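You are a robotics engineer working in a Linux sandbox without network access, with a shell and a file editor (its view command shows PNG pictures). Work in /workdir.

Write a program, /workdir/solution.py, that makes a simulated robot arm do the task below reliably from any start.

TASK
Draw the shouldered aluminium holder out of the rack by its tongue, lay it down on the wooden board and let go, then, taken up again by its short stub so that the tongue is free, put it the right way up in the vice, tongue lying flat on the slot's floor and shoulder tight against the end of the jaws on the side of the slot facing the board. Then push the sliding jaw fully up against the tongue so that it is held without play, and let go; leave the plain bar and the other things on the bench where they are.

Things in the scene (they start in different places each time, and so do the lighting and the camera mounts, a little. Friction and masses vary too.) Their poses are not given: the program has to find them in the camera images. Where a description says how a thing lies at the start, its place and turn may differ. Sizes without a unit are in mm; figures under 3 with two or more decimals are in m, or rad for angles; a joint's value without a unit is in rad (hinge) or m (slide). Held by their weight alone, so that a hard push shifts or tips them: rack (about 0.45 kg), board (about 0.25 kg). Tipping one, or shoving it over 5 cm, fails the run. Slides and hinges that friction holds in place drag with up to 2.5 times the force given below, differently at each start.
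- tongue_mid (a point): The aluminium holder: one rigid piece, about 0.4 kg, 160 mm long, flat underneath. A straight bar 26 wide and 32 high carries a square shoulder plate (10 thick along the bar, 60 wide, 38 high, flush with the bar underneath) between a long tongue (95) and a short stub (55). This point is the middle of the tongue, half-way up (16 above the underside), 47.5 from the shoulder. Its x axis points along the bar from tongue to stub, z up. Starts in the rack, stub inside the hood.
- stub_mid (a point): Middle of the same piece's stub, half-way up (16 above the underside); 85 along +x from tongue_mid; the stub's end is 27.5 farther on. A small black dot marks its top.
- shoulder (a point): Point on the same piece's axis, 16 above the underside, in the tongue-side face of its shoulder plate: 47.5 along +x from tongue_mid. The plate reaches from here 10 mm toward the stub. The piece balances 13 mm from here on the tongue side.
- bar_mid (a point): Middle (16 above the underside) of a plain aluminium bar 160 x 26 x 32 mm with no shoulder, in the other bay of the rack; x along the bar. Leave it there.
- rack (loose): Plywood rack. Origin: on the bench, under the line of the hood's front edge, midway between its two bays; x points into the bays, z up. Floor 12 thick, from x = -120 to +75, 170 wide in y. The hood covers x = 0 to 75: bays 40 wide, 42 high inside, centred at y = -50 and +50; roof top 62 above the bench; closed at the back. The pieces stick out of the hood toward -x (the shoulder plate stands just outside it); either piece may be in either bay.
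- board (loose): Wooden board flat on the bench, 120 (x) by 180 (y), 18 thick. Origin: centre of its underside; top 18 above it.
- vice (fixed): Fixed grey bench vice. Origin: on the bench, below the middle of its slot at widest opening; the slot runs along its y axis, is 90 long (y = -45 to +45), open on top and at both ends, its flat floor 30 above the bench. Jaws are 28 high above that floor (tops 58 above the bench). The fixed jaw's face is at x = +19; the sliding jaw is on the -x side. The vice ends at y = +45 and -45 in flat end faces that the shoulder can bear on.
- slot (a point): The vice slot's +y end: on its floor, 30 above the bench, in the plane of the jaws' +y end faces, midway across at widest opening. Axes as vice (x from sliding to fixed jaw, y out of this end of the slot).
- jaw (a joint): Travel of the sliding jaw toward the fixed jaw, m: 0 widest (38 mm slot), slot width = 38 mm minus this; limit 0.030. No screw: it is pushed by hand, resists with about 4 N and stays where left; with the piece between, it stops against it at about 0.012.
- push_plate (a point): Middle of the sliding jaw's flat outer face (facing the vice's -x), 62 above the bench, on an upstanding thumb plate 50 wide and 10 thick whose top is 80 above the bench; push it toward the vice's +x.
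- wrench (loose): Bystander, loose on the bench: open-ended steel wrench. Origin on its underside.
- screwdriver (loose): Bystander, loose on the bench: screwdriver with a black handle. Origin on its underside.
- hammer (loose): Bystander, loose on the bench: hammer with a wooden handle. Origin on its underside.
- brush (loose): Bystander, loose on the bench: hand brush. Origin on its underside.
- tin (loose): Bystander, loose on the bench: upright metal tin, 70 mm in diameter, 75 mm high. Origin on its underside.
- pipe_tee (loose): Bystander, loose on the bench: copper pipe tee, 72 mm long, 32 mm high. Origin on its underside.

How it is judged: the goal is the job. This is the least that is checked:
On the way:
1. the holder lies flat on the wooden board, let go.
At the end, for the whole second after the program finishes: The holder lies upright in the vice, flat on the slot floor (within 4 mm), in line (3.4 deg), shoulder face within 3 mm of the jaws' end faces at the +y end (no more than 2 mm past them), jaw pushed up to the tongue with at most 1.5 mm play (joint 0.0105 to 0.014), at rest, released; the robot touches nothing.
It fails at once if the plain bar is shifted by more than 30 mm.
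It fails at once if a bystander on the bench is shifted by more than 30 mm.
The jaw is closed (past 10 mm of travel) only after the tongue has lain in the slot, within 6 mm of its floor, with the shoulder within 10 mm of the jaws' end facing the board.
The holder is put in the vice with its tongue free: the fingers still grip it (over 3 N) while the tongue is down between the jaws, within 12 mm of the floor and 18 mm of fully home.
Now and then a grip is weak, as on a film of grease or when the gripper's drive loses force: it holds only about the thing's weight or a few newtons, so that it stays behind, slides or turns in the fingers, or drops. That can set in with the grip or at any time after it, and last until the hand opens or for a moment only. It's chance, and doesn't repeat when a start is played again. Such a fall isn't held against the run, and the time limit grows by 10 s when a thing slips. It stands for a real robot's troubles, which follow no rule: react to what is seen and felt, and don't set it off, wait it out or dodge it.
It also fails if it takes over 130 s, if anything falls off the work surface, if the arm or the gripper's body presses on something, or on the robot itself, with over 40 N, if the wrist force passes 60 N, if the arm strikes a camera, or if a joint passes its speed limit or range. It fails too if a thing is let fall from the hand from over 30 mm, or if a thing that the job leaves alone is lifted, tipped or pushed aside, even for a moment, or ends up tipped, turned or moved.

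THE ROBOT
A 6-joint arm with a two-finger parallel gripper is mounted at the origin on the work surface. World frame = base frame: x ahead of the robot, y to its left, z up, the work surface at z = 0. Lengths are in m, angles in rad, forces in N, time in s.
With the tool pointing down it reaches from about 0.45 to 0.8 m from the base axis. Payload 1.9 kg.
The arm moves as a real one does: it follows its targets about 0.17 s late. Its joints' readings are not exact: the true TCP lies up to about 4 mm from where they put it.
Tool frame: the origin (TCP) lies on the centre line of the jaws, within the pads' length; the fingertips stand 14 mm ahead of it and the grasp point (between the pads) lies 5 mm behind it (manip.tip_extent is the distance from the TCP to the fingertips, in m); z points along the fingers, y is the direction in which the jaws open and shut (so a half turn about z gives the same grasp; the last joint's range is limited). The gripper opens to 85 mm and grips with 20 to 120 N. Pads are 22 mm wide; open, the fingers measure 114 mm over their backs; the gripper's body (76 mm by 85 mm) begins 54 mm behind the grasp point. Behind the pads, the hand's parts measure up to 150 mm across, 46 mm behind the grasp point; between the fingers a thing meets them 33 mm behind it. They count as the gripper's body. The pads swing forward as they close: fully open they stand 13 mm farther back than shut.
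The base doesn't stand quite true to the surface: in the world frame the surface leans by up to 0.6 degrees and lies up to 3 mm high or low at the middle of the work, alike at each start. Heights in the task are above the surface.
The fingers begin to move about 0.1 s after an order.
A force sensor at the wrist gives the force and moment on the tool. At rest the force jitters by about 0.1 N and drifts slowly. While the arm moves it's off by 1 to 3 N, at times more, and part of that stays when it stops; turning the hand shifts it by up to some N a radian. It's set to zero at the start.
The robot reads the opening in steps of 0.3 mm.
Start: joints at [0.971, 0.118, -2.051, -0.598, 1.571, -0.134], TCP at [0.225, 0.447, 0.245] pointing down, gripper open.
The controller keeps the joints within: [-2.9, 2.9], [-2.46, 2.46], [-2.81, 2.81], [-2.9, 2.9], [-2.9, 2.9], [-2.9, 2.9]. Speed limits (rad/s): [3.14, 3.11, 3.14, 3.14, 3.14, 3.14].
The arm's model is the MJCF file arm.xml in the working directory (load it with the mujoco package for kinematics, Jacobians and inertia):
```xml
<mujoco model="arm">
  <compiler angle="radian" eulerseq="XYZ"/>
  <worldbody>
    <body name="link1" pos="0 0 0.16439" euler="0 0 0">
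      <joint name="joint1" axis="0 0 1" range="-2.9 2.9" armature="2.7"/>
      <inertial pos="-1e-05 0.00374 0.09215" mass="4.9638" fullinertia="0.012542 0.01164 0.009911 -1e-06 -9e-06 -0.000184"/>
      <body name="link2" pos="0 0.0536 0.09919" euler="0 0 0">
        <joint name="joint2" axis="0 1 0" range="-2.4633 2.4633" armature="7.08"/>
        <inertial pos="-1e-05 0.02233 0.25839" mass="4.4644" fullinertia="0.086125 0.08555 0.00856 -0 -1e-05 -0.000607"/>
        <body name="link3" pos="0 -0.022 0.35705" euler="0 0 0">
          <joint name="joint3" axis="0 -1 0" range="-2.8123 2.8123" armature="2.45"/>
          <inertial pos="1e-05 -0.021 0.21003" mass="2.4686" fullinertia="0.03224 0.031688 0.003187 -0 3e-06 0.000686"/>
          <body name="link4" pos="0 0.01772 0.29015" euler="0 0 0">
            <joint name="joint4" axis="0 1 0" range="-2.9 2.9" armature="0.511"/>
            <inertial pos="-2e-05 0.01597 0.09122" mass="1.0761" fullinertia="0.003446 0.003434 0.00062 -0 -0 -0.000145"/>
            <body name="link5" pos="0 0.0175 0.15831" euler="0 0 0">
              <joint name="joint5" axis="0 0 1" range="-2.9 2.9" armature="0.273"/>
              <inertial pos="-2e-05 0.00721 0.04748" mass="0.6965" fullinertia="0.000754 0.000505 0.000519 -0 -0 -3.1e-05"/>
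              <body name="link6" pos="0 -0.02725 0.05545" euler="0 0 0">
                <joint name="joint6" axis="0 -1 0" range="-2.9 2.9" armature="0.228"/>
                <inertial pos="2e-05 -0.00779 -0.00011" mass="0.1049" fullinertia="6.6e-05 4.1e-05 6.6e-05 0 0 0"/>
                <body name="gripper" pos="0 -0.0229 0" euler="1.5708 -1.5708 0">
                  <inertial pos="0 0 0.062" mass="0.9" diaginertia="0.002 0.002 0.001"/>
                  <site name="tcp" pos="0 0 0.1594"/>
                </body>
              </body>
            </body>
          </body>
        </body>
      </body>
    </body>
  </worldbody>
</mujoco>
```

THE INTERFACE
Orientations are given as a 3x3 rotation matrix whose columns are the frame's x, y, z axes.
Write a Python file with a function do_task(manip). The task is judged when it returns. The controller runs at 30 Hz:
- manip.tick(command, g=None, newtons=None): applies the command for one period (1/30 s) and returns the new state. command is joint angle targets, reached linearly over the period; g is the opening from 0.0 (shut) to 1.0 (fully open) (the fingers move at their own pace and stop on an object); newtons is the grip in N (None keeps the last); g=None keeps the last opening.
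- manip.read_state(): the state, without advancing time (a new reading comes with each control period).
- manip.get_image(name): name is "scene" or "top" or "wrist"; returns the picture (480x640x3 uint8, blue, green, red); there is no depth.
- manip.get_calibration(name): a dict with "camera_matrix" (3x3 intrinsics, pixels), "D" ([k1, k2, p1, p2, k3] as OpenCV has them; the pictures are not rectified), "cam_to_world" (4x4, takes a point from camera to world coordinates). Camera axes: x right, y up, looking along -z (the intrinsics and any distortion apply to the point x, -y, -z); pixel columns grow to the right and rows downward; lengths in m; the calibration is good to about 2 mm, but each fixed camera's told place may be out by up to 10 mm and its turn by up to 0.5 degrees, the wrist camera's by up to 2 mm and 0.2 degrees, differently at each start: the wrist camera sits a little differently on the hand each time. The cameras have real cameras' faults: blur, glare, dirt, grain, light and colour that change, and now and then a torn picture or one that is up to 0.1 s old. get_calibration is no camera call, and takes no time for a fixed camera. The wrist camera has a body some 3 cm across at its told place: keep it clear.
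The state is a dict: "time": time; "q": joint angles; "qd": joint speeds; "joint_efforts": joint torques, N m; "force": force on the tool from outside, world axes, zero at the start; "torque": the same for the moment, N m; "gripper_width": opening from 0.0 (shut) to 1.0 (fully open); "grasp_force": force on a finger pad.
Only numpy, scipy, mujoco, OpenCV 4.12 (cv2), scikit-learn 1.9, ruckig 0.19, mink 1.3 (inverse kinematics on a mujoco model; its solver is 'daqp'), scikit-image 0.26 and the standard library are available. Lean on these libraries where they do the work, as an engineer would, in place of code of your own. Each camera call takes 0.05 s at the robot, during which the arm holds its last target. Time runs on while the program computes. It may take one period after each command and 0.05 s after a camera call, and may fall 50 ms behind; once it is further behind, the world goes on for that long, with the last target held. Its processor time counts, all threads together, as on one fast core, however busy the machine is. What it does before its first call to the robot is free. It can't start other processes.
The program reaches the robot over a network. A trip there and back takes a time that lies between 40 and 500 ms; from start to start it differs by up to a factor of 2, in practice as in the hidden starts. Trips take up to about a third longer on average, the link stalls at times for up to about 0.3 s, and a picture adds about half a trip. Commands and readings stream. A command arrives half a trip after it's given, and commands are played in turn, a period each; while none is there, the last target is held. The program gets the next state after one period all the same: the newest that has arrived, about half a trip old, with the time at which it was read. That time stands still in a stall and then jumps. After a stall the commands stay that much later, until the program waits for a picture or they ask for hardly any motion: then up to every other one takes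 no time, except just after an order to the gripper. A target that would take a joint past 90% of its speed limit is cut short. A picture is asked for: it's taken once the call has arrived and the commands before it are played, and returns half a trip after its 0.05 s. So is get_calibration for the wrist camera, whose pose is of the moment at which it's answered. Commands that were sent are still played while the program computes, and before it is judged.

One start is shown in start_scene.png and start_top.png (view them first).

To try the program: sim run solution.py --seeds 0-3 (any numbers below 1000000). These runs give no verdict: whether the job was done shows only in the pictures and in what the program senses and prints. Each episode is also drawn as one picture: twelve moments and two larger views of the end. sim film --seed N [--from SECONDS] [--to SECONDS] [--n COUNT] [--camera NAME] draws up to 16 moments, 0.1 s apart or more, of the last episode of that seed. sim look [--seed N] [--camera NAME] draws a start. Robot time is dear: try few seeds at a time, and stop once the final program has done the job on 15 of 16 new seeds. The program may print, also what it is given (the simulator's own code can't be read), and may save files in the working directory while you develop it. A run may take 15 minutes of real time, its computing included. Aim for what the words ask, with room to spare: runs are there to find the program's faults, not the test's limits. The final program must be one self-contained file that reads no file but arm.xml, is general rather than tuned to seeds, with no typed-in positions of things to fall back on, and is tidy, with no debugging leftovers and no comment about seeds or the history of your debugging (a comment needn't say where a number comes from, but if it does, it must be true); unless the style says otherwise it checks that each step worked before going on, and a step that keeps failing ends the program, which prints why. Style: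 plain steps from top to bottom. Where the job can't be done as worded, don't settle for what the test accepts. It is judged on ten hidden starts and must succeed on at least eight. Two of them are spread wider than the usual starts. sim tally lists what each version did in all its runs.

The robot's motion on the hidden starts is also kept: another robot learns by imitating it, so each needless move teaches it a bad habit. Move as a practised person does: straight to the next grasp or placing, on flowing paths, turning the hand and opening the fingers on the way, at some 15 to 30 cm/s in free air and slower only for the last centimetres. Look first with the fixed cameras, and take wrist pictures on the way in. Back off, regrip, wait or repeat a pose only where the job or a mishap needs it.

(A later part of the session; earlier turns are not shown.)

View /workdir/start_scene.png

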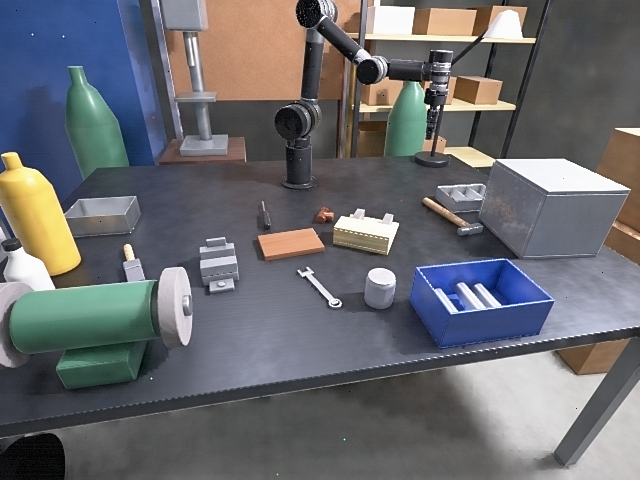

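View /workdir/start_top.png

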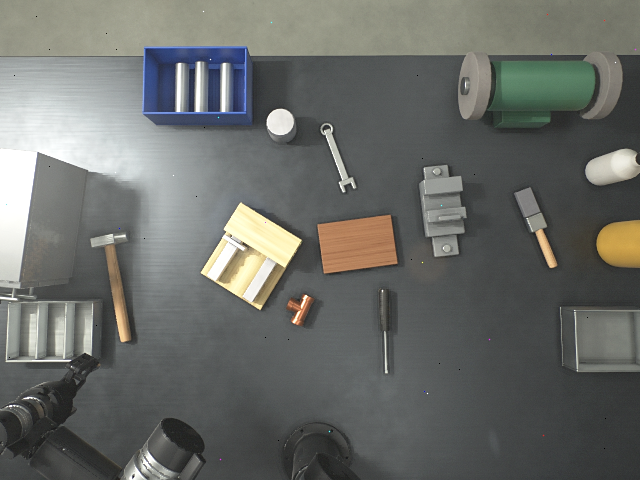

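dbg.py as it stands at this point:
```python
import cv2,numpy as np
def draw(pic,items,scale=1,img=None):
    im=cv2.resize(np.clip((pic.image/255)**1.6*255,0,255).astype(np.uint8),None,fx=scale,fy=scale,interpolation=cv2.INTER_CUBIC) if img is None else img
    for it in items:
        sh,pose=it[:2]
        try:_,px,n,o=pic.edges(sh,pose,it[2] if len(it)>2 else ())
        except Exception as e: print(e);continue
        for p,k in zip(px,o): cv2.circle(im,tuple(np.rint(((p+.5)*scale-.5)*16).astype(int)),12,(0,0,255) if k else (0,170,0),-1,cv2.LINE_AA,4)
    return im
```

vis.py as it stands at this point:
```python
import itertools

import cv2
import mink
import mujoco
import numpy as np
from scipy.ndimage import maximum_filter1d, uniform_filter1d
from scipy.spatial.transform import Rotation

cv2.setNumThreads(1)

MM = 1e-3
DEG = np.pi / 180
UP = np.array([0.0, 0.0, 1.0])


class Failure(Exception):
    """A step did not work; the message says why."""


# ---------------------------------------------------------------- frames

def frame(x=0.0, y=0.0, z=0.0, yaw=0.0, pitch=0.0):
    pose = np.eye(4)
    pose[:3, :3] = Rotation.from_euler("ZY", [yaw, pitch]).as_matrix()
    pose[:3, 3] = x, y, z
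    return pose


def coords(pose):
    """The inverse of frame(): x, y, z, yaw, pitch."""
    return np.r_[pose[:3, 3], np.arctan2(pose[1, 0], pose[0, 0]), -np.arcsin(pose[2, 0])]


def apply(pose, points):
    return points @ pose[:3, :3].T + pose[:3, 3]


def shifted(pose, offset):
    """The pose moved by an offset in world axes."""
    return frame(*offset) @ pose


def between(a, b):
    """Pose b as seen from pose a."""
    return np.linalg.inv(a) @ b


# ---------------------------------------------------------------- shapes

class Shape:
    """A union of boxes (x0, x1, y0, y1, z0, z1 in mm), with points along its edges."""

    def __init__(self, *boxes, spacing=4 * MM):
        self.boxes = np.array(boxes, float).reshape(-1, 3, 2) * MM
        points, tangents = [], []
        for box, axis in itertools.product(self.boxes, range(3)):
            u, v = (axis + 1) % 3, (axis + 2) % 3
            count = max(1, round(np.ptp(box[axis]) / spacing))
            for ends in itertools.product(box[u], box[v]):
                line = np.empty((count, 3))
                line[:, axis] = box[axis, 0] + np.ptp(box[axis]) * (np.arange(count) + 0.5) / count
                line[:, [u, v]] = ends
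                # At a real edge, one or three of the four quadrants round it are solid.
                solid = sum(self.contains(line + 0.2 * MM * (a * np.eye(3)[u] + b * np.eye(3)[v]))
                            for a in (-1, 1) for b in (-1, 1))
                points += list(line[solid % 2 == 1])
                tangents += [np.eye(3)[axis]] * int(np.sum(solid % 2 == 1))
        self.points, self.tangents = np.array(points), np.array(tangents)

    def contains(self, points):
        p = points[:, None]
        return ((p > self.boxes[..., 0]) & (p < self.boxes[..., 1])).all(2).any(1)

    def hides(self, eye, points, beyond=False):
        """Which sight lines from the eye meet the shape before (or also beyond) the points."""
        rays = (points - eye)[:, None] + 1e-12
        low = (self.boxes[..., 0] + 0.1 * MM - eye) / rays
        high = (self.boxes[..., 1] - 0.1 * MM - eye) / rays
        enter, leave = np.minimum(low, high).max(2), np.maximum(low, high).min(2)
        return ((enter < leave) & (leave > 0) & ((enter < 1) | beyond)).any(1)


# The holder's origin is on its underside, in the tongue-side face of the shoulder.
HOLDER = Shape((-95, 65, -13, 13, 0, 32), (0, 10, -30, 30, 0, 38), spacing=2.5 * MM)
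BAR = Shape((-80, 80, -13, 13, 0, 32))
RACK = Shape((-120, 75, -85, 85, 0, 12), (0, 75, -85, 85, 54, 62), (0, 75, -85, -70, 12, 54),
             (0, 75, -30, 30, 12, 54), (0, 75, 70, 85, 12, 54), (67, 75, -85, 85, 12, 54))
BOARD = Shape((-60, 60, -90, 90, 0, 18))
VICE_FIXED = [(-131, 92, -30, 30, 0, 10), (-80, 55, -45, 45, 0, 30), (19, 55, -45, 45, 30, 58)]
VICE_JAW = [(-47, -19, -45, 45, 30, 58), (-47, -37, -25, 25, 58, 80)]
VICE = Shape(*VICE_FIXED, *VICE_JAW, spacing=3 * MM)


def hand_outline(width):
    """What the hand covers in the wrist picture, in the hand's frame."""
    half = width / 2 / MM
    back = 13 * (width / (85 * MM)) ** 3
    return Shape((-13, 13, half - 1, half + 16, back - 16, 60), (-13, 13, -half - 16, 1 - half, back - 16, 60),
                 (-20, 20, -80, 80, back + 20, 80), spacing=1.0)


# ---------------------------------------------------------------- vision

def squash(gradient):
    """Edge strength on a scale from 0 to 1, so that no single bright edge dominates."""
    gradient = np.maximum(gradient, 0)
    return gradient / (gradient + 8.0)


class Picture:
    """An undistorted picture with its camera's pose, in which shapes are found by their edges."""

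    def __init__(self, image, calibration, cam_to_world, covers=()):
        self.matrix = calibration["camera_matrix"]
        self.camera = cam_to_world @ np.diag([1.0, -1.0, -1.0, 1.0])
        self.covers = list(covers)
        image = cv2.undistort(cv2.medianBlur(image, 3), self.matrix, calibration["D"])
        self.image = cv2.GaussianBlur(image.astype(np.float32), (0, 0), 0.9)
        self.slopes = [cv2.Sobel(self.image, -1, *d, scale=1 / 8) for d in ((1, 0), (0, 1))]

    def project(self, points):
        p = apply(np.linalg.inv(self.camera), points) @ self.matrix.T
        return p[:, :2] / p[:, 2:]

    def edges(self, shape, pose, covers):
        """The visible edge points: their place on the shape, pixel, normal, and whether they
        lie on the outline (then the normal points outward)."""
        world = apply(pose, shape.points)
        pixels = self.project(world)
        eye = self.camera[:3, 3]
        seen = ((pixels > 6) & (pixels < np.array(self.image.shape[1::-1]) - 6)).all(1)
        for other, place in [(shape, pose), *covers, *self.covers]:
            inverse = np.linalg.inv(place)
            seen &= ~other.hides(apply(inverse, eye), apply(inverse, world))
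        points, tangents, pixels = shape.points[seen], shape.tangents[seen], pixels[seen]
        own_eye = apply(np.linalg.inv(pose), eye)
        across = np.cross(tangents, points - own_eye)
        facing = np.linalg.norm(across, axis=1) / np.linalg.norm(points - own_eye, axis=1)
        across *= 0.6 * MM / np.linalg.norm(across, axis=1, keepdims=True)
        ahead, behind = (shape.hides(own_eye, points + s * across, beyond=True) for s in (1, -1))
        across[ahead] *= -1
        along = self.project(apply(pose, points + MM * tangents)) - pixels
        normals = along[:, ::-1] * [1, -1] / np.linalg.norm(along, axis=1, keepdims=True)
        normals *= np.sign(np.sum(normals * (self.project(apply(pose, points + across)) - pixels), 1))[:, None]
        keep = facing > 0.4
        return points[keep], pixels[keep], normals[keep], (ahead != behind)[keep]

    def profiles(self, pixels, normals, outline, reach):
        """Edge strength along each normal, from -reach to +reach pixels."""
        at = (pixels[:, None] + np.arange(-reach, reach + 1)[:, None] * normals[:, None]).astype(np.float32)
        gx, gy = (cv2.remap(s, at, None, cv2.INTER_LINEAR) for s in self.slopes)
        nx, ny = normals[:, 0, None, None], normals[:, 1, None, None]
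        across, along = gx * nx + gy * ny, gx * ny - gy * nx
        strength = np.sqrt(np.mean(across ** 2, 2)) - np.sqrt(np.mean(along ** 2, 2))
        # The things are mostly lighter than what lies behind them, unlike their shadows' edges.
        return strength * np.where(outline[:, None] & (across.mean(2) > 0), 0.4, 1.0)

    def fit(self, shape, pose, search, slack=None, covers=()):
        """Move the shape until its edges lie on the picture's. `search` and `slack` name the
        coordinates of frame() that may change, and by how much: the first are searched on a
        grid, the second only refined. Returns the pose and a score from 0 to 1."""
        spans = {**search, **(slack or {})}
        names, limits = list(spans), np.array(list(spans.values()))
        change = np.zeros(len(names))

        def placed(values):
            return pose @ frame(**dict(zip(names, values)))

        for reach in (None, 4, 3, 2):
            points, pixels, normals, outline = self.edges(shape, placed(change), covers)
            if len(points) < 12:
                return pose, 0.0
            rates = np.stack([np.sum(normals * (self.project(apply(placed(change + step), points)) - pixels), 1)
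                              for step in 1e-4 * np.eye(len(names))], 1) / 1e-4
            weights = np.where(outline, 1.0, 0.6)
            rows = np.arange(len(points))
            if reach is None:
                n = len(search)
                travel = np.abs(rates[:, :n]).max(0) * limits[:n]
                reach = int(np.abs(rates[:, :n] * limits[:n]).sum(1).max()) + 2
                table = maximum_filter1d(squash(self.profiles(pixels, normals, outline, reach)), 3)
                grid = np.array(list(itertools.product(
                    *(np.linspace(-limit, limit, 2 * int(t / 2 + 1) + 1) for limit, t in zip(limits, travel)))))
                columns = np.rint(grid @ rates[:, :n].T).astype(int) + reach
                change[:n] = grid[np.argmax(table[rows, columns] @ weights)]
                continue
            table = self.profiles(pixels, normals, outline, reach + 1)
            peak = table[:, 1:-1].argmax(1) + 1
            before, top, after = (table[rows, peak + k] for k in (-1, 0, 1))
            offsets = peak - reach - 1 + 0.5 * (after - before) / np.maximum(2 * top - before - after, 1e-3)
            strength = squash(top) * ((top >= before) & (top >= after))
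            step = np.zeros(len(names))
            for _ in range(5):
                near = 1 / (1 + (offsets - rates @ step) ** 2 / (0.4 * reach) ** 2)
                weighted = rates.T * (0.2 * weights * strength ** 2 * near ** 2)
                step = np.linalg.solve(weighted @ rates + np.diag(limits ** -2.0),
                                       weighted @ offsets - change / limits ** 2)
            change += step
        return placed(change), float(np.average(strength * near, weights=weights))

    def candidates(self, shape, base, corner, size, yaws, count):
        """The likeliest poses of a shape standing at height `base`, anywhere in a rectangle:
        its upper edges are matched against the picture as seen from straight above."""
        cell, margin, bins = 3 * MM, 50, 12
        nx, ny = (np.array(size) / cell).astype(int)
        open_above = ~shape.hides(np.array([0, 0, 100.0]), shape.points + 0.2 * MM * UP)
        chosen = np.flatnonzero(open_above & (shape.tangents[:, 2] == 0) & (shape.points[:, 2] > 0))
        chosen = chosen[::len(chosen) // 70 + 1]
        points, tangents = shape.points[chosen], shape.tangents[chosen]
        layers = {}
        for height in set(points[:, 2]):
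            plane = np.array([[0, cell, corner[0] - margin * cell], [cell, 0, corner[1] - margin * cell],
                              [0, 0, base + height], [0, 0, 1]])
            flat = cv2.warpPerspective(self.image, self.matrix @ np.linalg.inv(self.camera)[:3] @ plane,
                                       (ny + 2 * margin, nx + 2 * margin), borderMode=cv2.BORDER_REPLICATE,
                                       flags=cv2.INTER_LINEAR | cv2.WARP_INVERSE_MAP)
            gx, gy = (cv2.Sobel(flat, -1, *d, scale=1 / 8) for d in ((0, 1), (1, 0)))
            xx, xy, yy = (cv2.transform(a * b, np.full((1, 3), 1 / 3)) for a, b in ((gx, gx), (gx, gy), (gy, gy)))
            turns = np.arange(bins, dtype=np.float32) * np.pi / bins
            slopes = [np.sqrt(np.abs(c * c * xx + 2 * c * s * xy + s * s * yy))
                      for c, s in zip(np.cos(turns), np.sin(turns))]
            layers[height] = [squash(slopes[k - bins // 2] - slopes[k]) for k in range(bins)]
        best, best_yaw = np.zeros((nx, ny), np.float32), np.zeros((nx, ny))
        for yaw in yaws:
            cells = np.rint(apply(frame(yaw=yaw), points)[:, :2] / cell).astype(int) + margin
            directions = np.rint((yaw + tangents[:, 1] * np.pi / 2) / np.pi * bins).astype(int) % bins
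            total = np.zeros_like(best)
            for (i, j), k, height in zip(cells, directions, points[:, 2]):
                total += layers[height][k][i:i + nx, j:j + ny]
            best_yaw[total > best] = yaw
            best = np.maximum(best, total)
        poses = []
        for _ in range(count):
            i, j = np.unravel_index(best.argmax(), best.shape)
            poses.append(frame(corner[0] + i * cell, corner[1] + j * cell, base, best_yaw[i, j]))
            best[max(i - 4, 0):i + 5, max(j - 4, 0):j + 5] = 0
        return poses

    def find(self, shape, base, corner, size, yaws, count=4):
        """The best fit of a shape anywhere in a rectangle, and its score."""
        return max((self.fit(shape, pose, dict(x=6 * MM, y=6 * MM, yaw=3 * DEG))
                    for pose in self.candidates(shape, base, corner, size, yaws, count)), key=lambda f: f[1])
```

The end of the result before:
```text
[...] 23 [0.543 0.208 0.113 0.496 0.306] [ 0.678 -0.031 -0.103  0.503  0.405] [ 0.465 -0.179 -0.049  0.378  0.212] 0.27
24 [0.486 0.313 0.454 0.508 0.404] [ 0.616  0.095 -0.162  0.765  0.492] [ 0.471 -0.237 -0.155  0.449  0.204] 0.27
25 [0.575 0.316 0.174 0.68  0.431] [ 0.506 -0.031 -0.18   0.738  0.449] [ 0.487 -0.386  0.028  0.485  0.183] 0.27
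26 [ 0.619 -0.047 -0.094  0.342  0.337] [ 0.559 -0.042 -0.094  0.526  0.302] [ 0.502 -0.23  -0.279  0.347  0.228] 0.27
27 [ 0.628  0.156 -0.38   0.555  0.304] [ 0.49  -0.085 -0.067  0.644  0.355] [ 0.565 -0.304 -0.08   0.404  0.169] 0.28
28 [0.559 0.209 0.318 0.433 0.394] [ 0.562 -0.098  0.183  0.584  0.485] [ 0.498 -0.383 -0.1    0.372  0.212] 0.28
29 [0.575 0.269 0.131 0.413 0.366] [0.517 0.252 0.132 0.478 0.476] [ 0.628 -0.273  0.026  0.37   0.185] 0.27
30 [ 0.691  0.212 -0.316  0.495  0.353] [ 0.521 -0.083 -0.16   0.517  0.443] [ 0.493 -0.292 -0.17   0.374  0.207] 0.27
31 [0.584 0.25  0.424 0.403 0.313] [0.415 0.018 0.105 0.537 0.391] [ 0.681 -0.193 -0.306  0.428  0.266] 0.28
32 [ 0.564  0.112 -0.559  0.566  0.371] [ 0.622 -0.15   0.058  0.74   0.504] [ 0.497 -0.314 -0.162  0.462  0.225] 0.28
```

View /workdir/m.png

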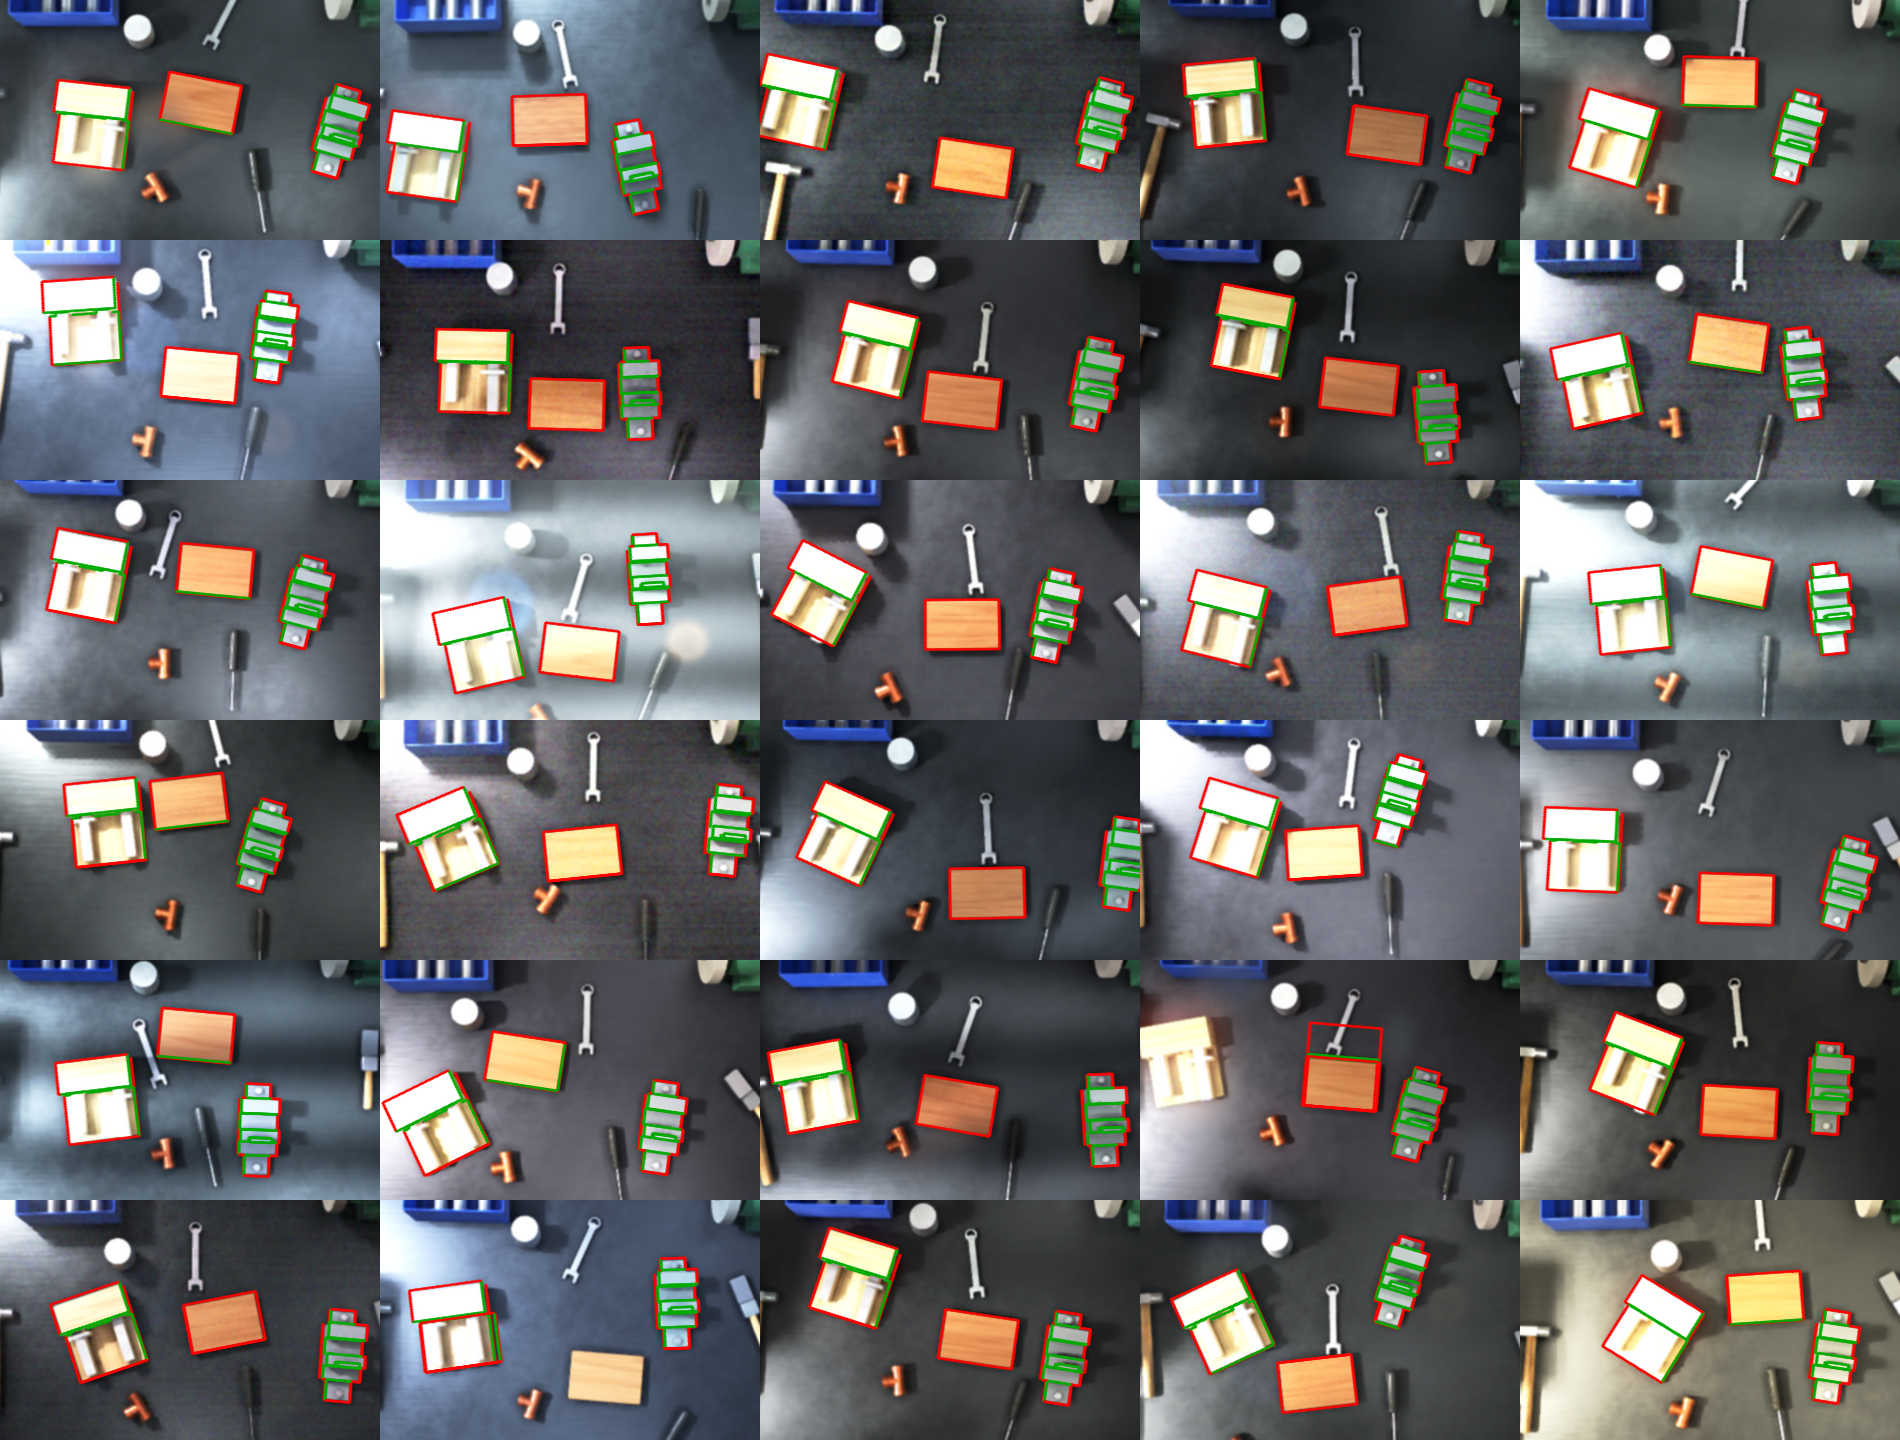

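```bash
cd /workdir; python - <<'E'
s=open('vis.py').read()
s=s[:s.index("    def find(self")].replace("def candidates(","def find(")
s=s.replace('''"""The likeliest poses of a shape standing at height `base`, anywhere in a rectangle:
        its upper edges are matched against the picture as seen from straight above."""''','''"""The likeliest (pose, score) of a shape standing at height `base` anywhere in a
        rectangle. Its upper edges are matched against the picture redrawn as a plan."""''')
s=s.replace("""            best[max(i - 4, 0):i + 5, max(j - 4, 0):j + 5] = 0
        return poses
""","""            best[max(i - 6, 0):i + 7, max(j - 6, 0):j + 7] = 0
        return [self.fit(shape, pose, dict(x=6 * MM, y=6 * MM, yaw=3 * DEG)) for pose in poses]
""")
open('vis.py','w').write(s)
E
cat > rest.py <<'E'

# ---------------------------------------------------------------- the arm

RATE = 30
FAST, NEAR, SLOW = 0.28, 0.10, 0.04   # m/s: free air, close to things, last centimetre
TURN_RADIUS = 0.16                    # a radian of hand turn takes as long as this much travel
OPENING = 85 * MM
FLIP = np.diag([1.0, -1.0, -1.0, 1.0])


class Arm:
    """Moves the hand. The hand's frame is the tool frame with z turned upward; the wrist
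    camera is on its +x side."""

    def __init__(self, manip):
        self.manip = manip
        self.model = mujoco.MjModel.from_xml_path("arm.xml")
        self.reading = mink.Configuration(self.model)
        self.command = mink.Configuration(self.model)
        self.task = mink.FrameTask("tcp", "site", position_cost=1.0, orientation_cost=1.0)
        self.state = manip.read_state()
        self.command.update(np.array(self.state["q"]))
        self.target = self.hand()
        self.lens = manip.get_calibration("wrist")
        self.mount = between(self.target, self.lens["cam_to_world"])

    def hand(self):
        self.reading.update(np.array(self.state["q"]))
        return self.reading.get_transform_frame_to_world("tcp", "site").as_matrix() @ FLIP

    def width(self):
        return self.state["gripper_width"] * OPENING

    def step(self, pose, width=None, newtons=None):
        self.task.set_target(mink.SE3.from_matrix(pose @ FLIP))
        for _ in range(2):
            self.command.integrate_inplace(mink.solve_ik(self.command, [self.task], 1.0, "daqp", damping=1e-6), 1.0)
        if np.linalg.norm(self.task.compute_error(self.command)) > 5 * MM:
            raise Failure("the hand cannot reach %s" % np.round(coords(pose), 3))
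        self.target = pose
        self.state = self.manip.tick(self.command.q, None if width is None else width / OPENING, newtons)

    def hold(self, seconds, width=None, newtons=None):
        for _ in range(round(seconds * RATE)):
            self.step(self.target, width, newtons)

    def move(self, *legs, width=None, newtons=None, stop=None):
        """Flow through (pose, speed) legs; smoothing in time rounds the corners. The fingers
        get their order on the last leg. Returns False if stop() ended the move early."""
        knots, times = [coords(self.target)], [0.0]
        for pose, speed in legs:
            knots.append(coords(pose))
            gap = knots[-1] - knots[-2]
            length = max(np.linalg.norm(gap[:3]), TURN_RADIUS * np.abs(gap[3:]).max(), 1e-6)
            times.append(times[-1] + length / speed)
        clock = np.arange(-5, np.ceil(times[-1] * RATE) + 7) / RATE
        path = np.stack([np.interp(clock, times, column) for column in np.transpose(knots)], 1)
        for window in (7, 7):
            path = uniform_filter1d(path, window, axis=0, mode="nearest")
        for k, (now, point) in enumerate(zip(clock, path)):
            last_leg = now >= times[-2]
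            self.step(frame(*point), width if last_leg else None, newtons if last_leg else None)
            if stop and stop():
                self.brake(path[k:])
                return False
        return True

    def brake(self, path):
        """Slow down to rest along the remaining path."""
        for progress in np.cumsum(np.linspace(1, 0, 8)[1:-1]):
            self.step(frame(*(np.interp(progress, np.arange(len(path)), column) for column in path.T)))

    def settle(self):
        """Wait until the readings show the hand at its target."""
        for _ in range(2 * RATE):
            if np.linalg.norm((self.hand() - self.target)[:3, 3]) < 0.8 * MM:
                break
            self.step(self.target)

    def feel(self, direction, distance, force, lead=1.2 * MM):
        """Advance until something resists with `force`; returns whether it did. The arm is
        stiff and the link slow, so the target never leads the reading by more than `lead`."""
        self.settle()
        start, zero = self.target, self.state["force"]
        sent = 0.0
        for _ in range(15 * RATE):
            reached = (self.hand() - start)[:3, 3] @ direction
            if (zero - self.state["force"]) @ direction > force:
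                self.step(shifted(start, direction * reached))
                return True
            if reached > distance:
                break
            sent = min(sent + lead / 10, reached + lead)
            self.step(shifted(start, direction * sent))
        return False

    def fingers(self, width, newtons=None):
        """Open or shut the fingers and wait until they get there or press on something."""
        for _ in range(3 * RATE):
            self.step(self.target, width, newtons)
            pressing = width < self.width() and self.state["grasp_force"] > 10
            if pressing or abs(self.width() - width) < 3 * MM:
                break

    def look(self):
        """A wrist picture, taken once the arm has caught up with its target."""
        self.hold(0.27)
        image = self.manip.get_image("wrist")
        self.state = self.manip.read_state()
        hand = self.hand()
        return Picture(image, self.lens, hand @ self.mount, [(hand_outline(self.width()), hand)])

    def look_from_above(self):
        calibration = self.manip.get_calibration("top")
        return Picture(self.manip.get_image("top"), calibration, calibration["cam_to_world"])


# ---------------------------------------------------------------- the job

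BENCH = (0.33, -0.55), (0.52, 1.10)   # corner and size of the area searched
BAYS = (-50 * MM, 50 * MM)
TONGUE_GRIP = frame(x=-21 * MM, z=21 * MM)   # the hand in the holder's frame
STUB_GRIP = frame(x=30 * MM, z=21 * MM)
CLEAR = 90 * MM                       # above everything that stands on the bench


def survey(arm):
    picture = arm.look_from_above()
    fits = [picture.find(shape, 0.0, *BENCH, np.arange(-60, 61, 3) * DEG, 6) for shape in (RACK, BOARD, VICE)]
    apart = [trio for trio in itertools.product(*fits)
             if all(np.linalg.norm((a - b)[:2, 3]) > 0.13 for (a, _), (b, _) in itertools.combinations(trio, 2))]
    trio = max(apart, key=lambda trio: sum(score for _, score in trio))
    return picture, [pose for pose, _ in trio]


def in_bay(picture, rack, bay):
    start = rack @ frame(-22 * MM, bay, 12 * MM)
    return picture.fit(HOLDER, start, dict(x=12 * MM, y=6 * MM), dict(yaw=1 * DEG), covers=[(RACK, rack)])


def do_task(manip):
    arm = Arm(manip)
    top, (rack, board, vice) = survey(arm)
    bay = max(BAYS, key=lambda bay: in_bay(top, rack, bay)[1])
    arm.move((rack @ frame(-43 * MM, 0.6 * bay, 0.14), FAST))
    picture = arm.look()
    seen, score = picture.fit(RACK, rack, dict(x=25 * MM, y=25 * MM, yaw=3 * DEG), dict(z=4 * MM))
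    offset = (seen - rack)[:3, 3]
    rack, board, vice = seen, shifted(board, offset), shifted(vice, offset)
    holder, score = max((in_bay(picture, rack, bay) for bay in BAYS), key=lambda f: f[1])
    grip = holder @ TONGUE_GRIP
    arm.move((shifted(grip, 45 * MM * UP), FAST), (grip, NEAR), width=55 * MM)
    arm.fingers(0.0, 60)
    raised = shifted(grip, 4 * MM * UP)
    drawn = shifted(raised, -70 * MM * rack[:3, 0])
    spot = board @ frame(0, 15 * MM, 18 * MM, yaw=90 * DEG)
    arm.move((raised, 0.02), (drawn, 0.13), (shifted(drawn, 70 * MM * UP), FAST), (shifted(spot @ TONGUE_GRIP, 70 * MM * UP), FAST))
    picture = arm.look()
    seen, score = picture.fit(BOARD, board, dict(x=15 * MM, y=15 * MM, yaw=2 * DEG), dict(z=4 * MM), covers=[(HOLDER, arm.hand() @ np.linalg.inv(TONGUE_GRIP))])
    vice = shifted(vice, (seen - board)[:3, 3]); board = seen
    spot = board @ frame(0, 15 * MM, 18 * MM, yaw=90 * DEG)
    arm.move((shifted(spot @ TONGUE_GRIP, 18 * MM * UP), FAST), (shifted(spot @ TONGUE_GRIP, 5 * MM * UP), SLOW))
    arm.feel(-UP, 12 * MM, 4.0)
    holder = arm.target @ np.linalg.inv(TONGUE_GRIP)
    print('board z err', coords(between(spot, holder)))
    arm.fingers(OPENING)
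    picture = arm.look()
    seen, score = picture.fit(HOLDER, holder, dict(x=8 * MM, y=5 * MM), dict(yaw=1 * DEG, z=2 * MM))
    print('holder on board', coords(between(holder, seen)), score)
    arm.move((holder @ STUB_GRIP, 0.15))
    arm.fingers(0.0, 80)
    spot = vice @ frame(0, 45 * MM, 30 * MM, yaw=90 * DEG)
    arm.move((shifted(arm.target, 75 * MM * UP), FAST), (spot @ frame(6 * MM, 0, 75 * MM) @ STUB_GRIP, FAST))
    picture = arm.look()
    seen, score = picture.fit(VICE, vice, dict(x=15 * MM, y=15 * MM, yaw=2 * DEG), dict(z=3 * MM), covers=[(HOLDER, arm.hand() @ np.linalg.inv(STUB_GRIP))])
    print('vice', coords(between(vice, seen)), score); vice = seen
    spot = vice @ frame(1 * MM, 45 * MM, 30 * MM, yaw=90 * DEG)
    arm.move((spot @ frame(7 * MM, 0, 45 * MM) @ STUB_GRIP, FAST), (spot @ frame(7 * MM, 0, 15 * MM) @ STUB_GRIP, NEAR), (spot @ frame(7 * MM, 0, 5 * MM) @ STUB_GRIP, SLOW))
    arm.feel(-UP, 12 * MM, 4.0)
    arm.feel(-spot[:3, 0], 16 * MM, 8.0)
    print('seat', coords(between(spot @ STUB_GRIP, arm.target)))
    arm.fingers(OPENING)
    picture = arm.look()
    push = vice @ frame(-66 * MM, 0, 72 * MM, yaw=90 * DEG)
    arm.move((shifted(arm.target, 60 * MM * UP), FAST), (shifted(push, 40 * MM * UP), FAST), width=0.0, newtons=60)
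    arm.fingers(0.0)
    arm.move((push, NEAR))
    arm.feel(vice[:3, 0], 32 * MM, 17.0, lead=2 * MM)
    print('push', coords(between(vice, arm.target)))
    arm.hold(0.5)
    back = shifted(arm.target, -8 * MM * vice[:3, 0])
    arm.move((back, SLOW), (shifted(back, 70 * MM * UP), FAST))
    arm.look()
E
cat > rec.py <<'E'

# ---- dev recorder
import pickle as _pk, os as _os, time as _tm, hashlib as _h, traceback as _tb
_job=do_task
_D={'shots':[],'log':[],'fits':[]}
_fit=Picture.fit
def _f(self,shape,pose,search,slack=None,covers=()):
    r=_fit(self,shape,pose,search,slack,covers)
    nm=lambda s:next((k for k,v in globals().items() if v is s),None)
    _D['fits'].append((len(_D['shots'])-1,nm(shape),pose,r[0],r[1],[(nm(a),b) for a,b in covers]));return r
Picture.fit=_f
_pi=Picture.__init__
def _i(self,image,calibration,cam_to_world,covers=()):
    _D['shots'].append(dict(im=image,cal=calibration,T=cam_to_world,covers=[(a.boxes,b) for a,b in covers],n=len(_D['log'])));_pi(self,image,calibration,cam_to_world,covers)
Picture.__init__=_i
_st=Arm.step
def _s(self,pose,width=None,newtons=None):
    _st(self,pose,width,newtons);s=self.state
    _D['log'].append((coords(pose),dict(s)))
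    if np.linalg.norm(s['force'])>45 and not _D.get('sv'): _D['sv']=1;_save()
Arm.step=_s
def _save():
    if 'name' not in _D:
        _D['name']='%d_%d'%(_tm.time()%1e5,_os.getpid());print('REC',_D['name'])
    _pk.dump(_D,open('data/r_%s.pkl'%_D['name'],'wb'))
def do_task(manip):
    np.set_printoptions(precision=4,suppress=True,linewidth=200)
    try:_job(manip)
    except Exception: print(_tb.format_exc())
    finally:_save()
E
cat > show.py <<'E'
import sys,pickle,glob
from vis import *;from dbg import *
import vis
exec(open('rest.py').read())
def load(n): return pickle.load(open(glob.glob(f'data/r_*{n}*.pkl')[0],'rb'))
def pic(s): return Picture(s['im'],s['cal'],s['T'],[(Shape(*(b.reshape(-1,6)/MM),spacing=1.),p) for b,p in s['covers']])
M=mujoco.MjModel.from_xml_path('arm.xml');DD=mujoco.MjData(M)
def fk(q):
    DD.qpos[:]=q;mujoco.mj_kinematics(M,DD);T=np.eye(4);T[:3,:3]=DD.site_xmat[0].reshape(3,3);T[:3,3]=DD.site_xpos[0];return T@FLIP
def plot(D,fn):
    L=D['log'];t=np.array([s['time'] for _,s in L]);H=np.array([fk(s['q']) for _,s in L])
    F=np.array([h[:3,:3].T@s['force'] for h,(_,s) in zip(H,L)]);Tq=np.array([h[:3,:3].T@s['torque'] for h,(_,s) in zip(H,L)])
    v=np.r_[0,np.linalg.norm(np.diff([c[:3] for c,_ in L],axis=0),axis=1)*30]
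    P=[('F hand',F,-25,25,5),('T hand',Tq,-1,1,.2),('w mm, grasp',np.array([[s['gripper_width']*85,s['grasp_force']] for _,s in L]),0,120,20),('z mm, v mm/s',np.c_[H[:,2,3]*1e3,v*1e3],0,300,50)]
    W=1800;im=np.full((4*280,W,3),255,np.uint8)
    for k,(n,Y,a,b,g) in enumerate(P):
        y=lambda v:k*280+270-(np.clip(v,a,b)-a)/(b-a)*260
        for u in np.arange(a,b+1e-6,g): cv2.line(im,(0,int(y(u))),(W,int(y(u))),(220,)*3);cv2.putText(im,'%g'%round(u,3),(0,int(y(u))),0,.35,(0,0,0))
        for u in range(int(t[-1])+1): x=int(u/t[-1]*W);cv2.line(im,(x,k*280+10),(x,k*280+270),(230,)*3);cv2.putText(im,str(u),(x,k*280+279),0,.35,(0,0,0))
        cv2.putText(im,n,(40,k*280+22),0,.5,(0,0,0))
        for j in range(Y.shape[1]): cv2.polylines(im,[np.c_[t/t[-1]*W,y(Y[:,j])].astype(np.int32)],0,[(0,0,255),(0,160,0),(255,0,0)][j],1,cv2.LINE_AA)
    cv2.imwrite(fn,im)
def shots(D):
    out=[]
    for k,s in enumerate(D['shots']):
        p=pic(s);best={}
        for f in D['fits']:
            if f[0]==k and f[1] and (f[1] not in best or f[4]>best[f[1]][4]):best[f[1]]=f
        im=draw(p,[(globals()[f[1]],f[3],[(globals()[a],b) for a,b in f[5] if a]) for f in best.values()])
        cv2.putText(im,' '.join('%s %.2f'%(f[1],f[4]) for f in best.values()),(5,15),0,.5,(255,0,255),2);out.append(im)
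    return out
def grid(out,n=3):
    out=list(out)
    while len(out)%n:out.append(out[0]*0)
    return np.vstack([np.hstack(out[i:i+n]) for i in range(0,len(out),n)])
if __name__=='__main__':
    D=load(sys.argv[1]);plot(D,'m2.png');cv2.imwrite('m.png',grid(shots(D)))
E
cat vis.py rest.py rec.py > dev.py; sim run dev.py --seeds 0; python show.py ''
```

View /workdir/m.png

View /workdir/m2.png

```text
seed 0: ran (50.55 s, 0.51 s of it while the program computed)
  peaks (forces smoothed over 0.04 s; joint_speed as a share of its limit): {'wrist_N': 38.96, 'joint_speed': 0.62}
  printed:
    board z err [-0.      0.      0.0004 -0.     -0.    ]
    holder on board [-0.0016 -0.0014 -0.0006 -0.0027  0.    ] 0.31853030464554744
    vice [ 0.0019 -0.0005  0.0001  0.017  -0.    ] 0.5024501361739896
    seat [ 0.0056 -0.      0.0013 -0.     -0.    ]
    push [-0.0484 -0.      0.072   1.5708 -0.    ]
    REC 21668_6304
seed 0 drawn, picture: /workdir/pics/film_5_0.png
1 run
```

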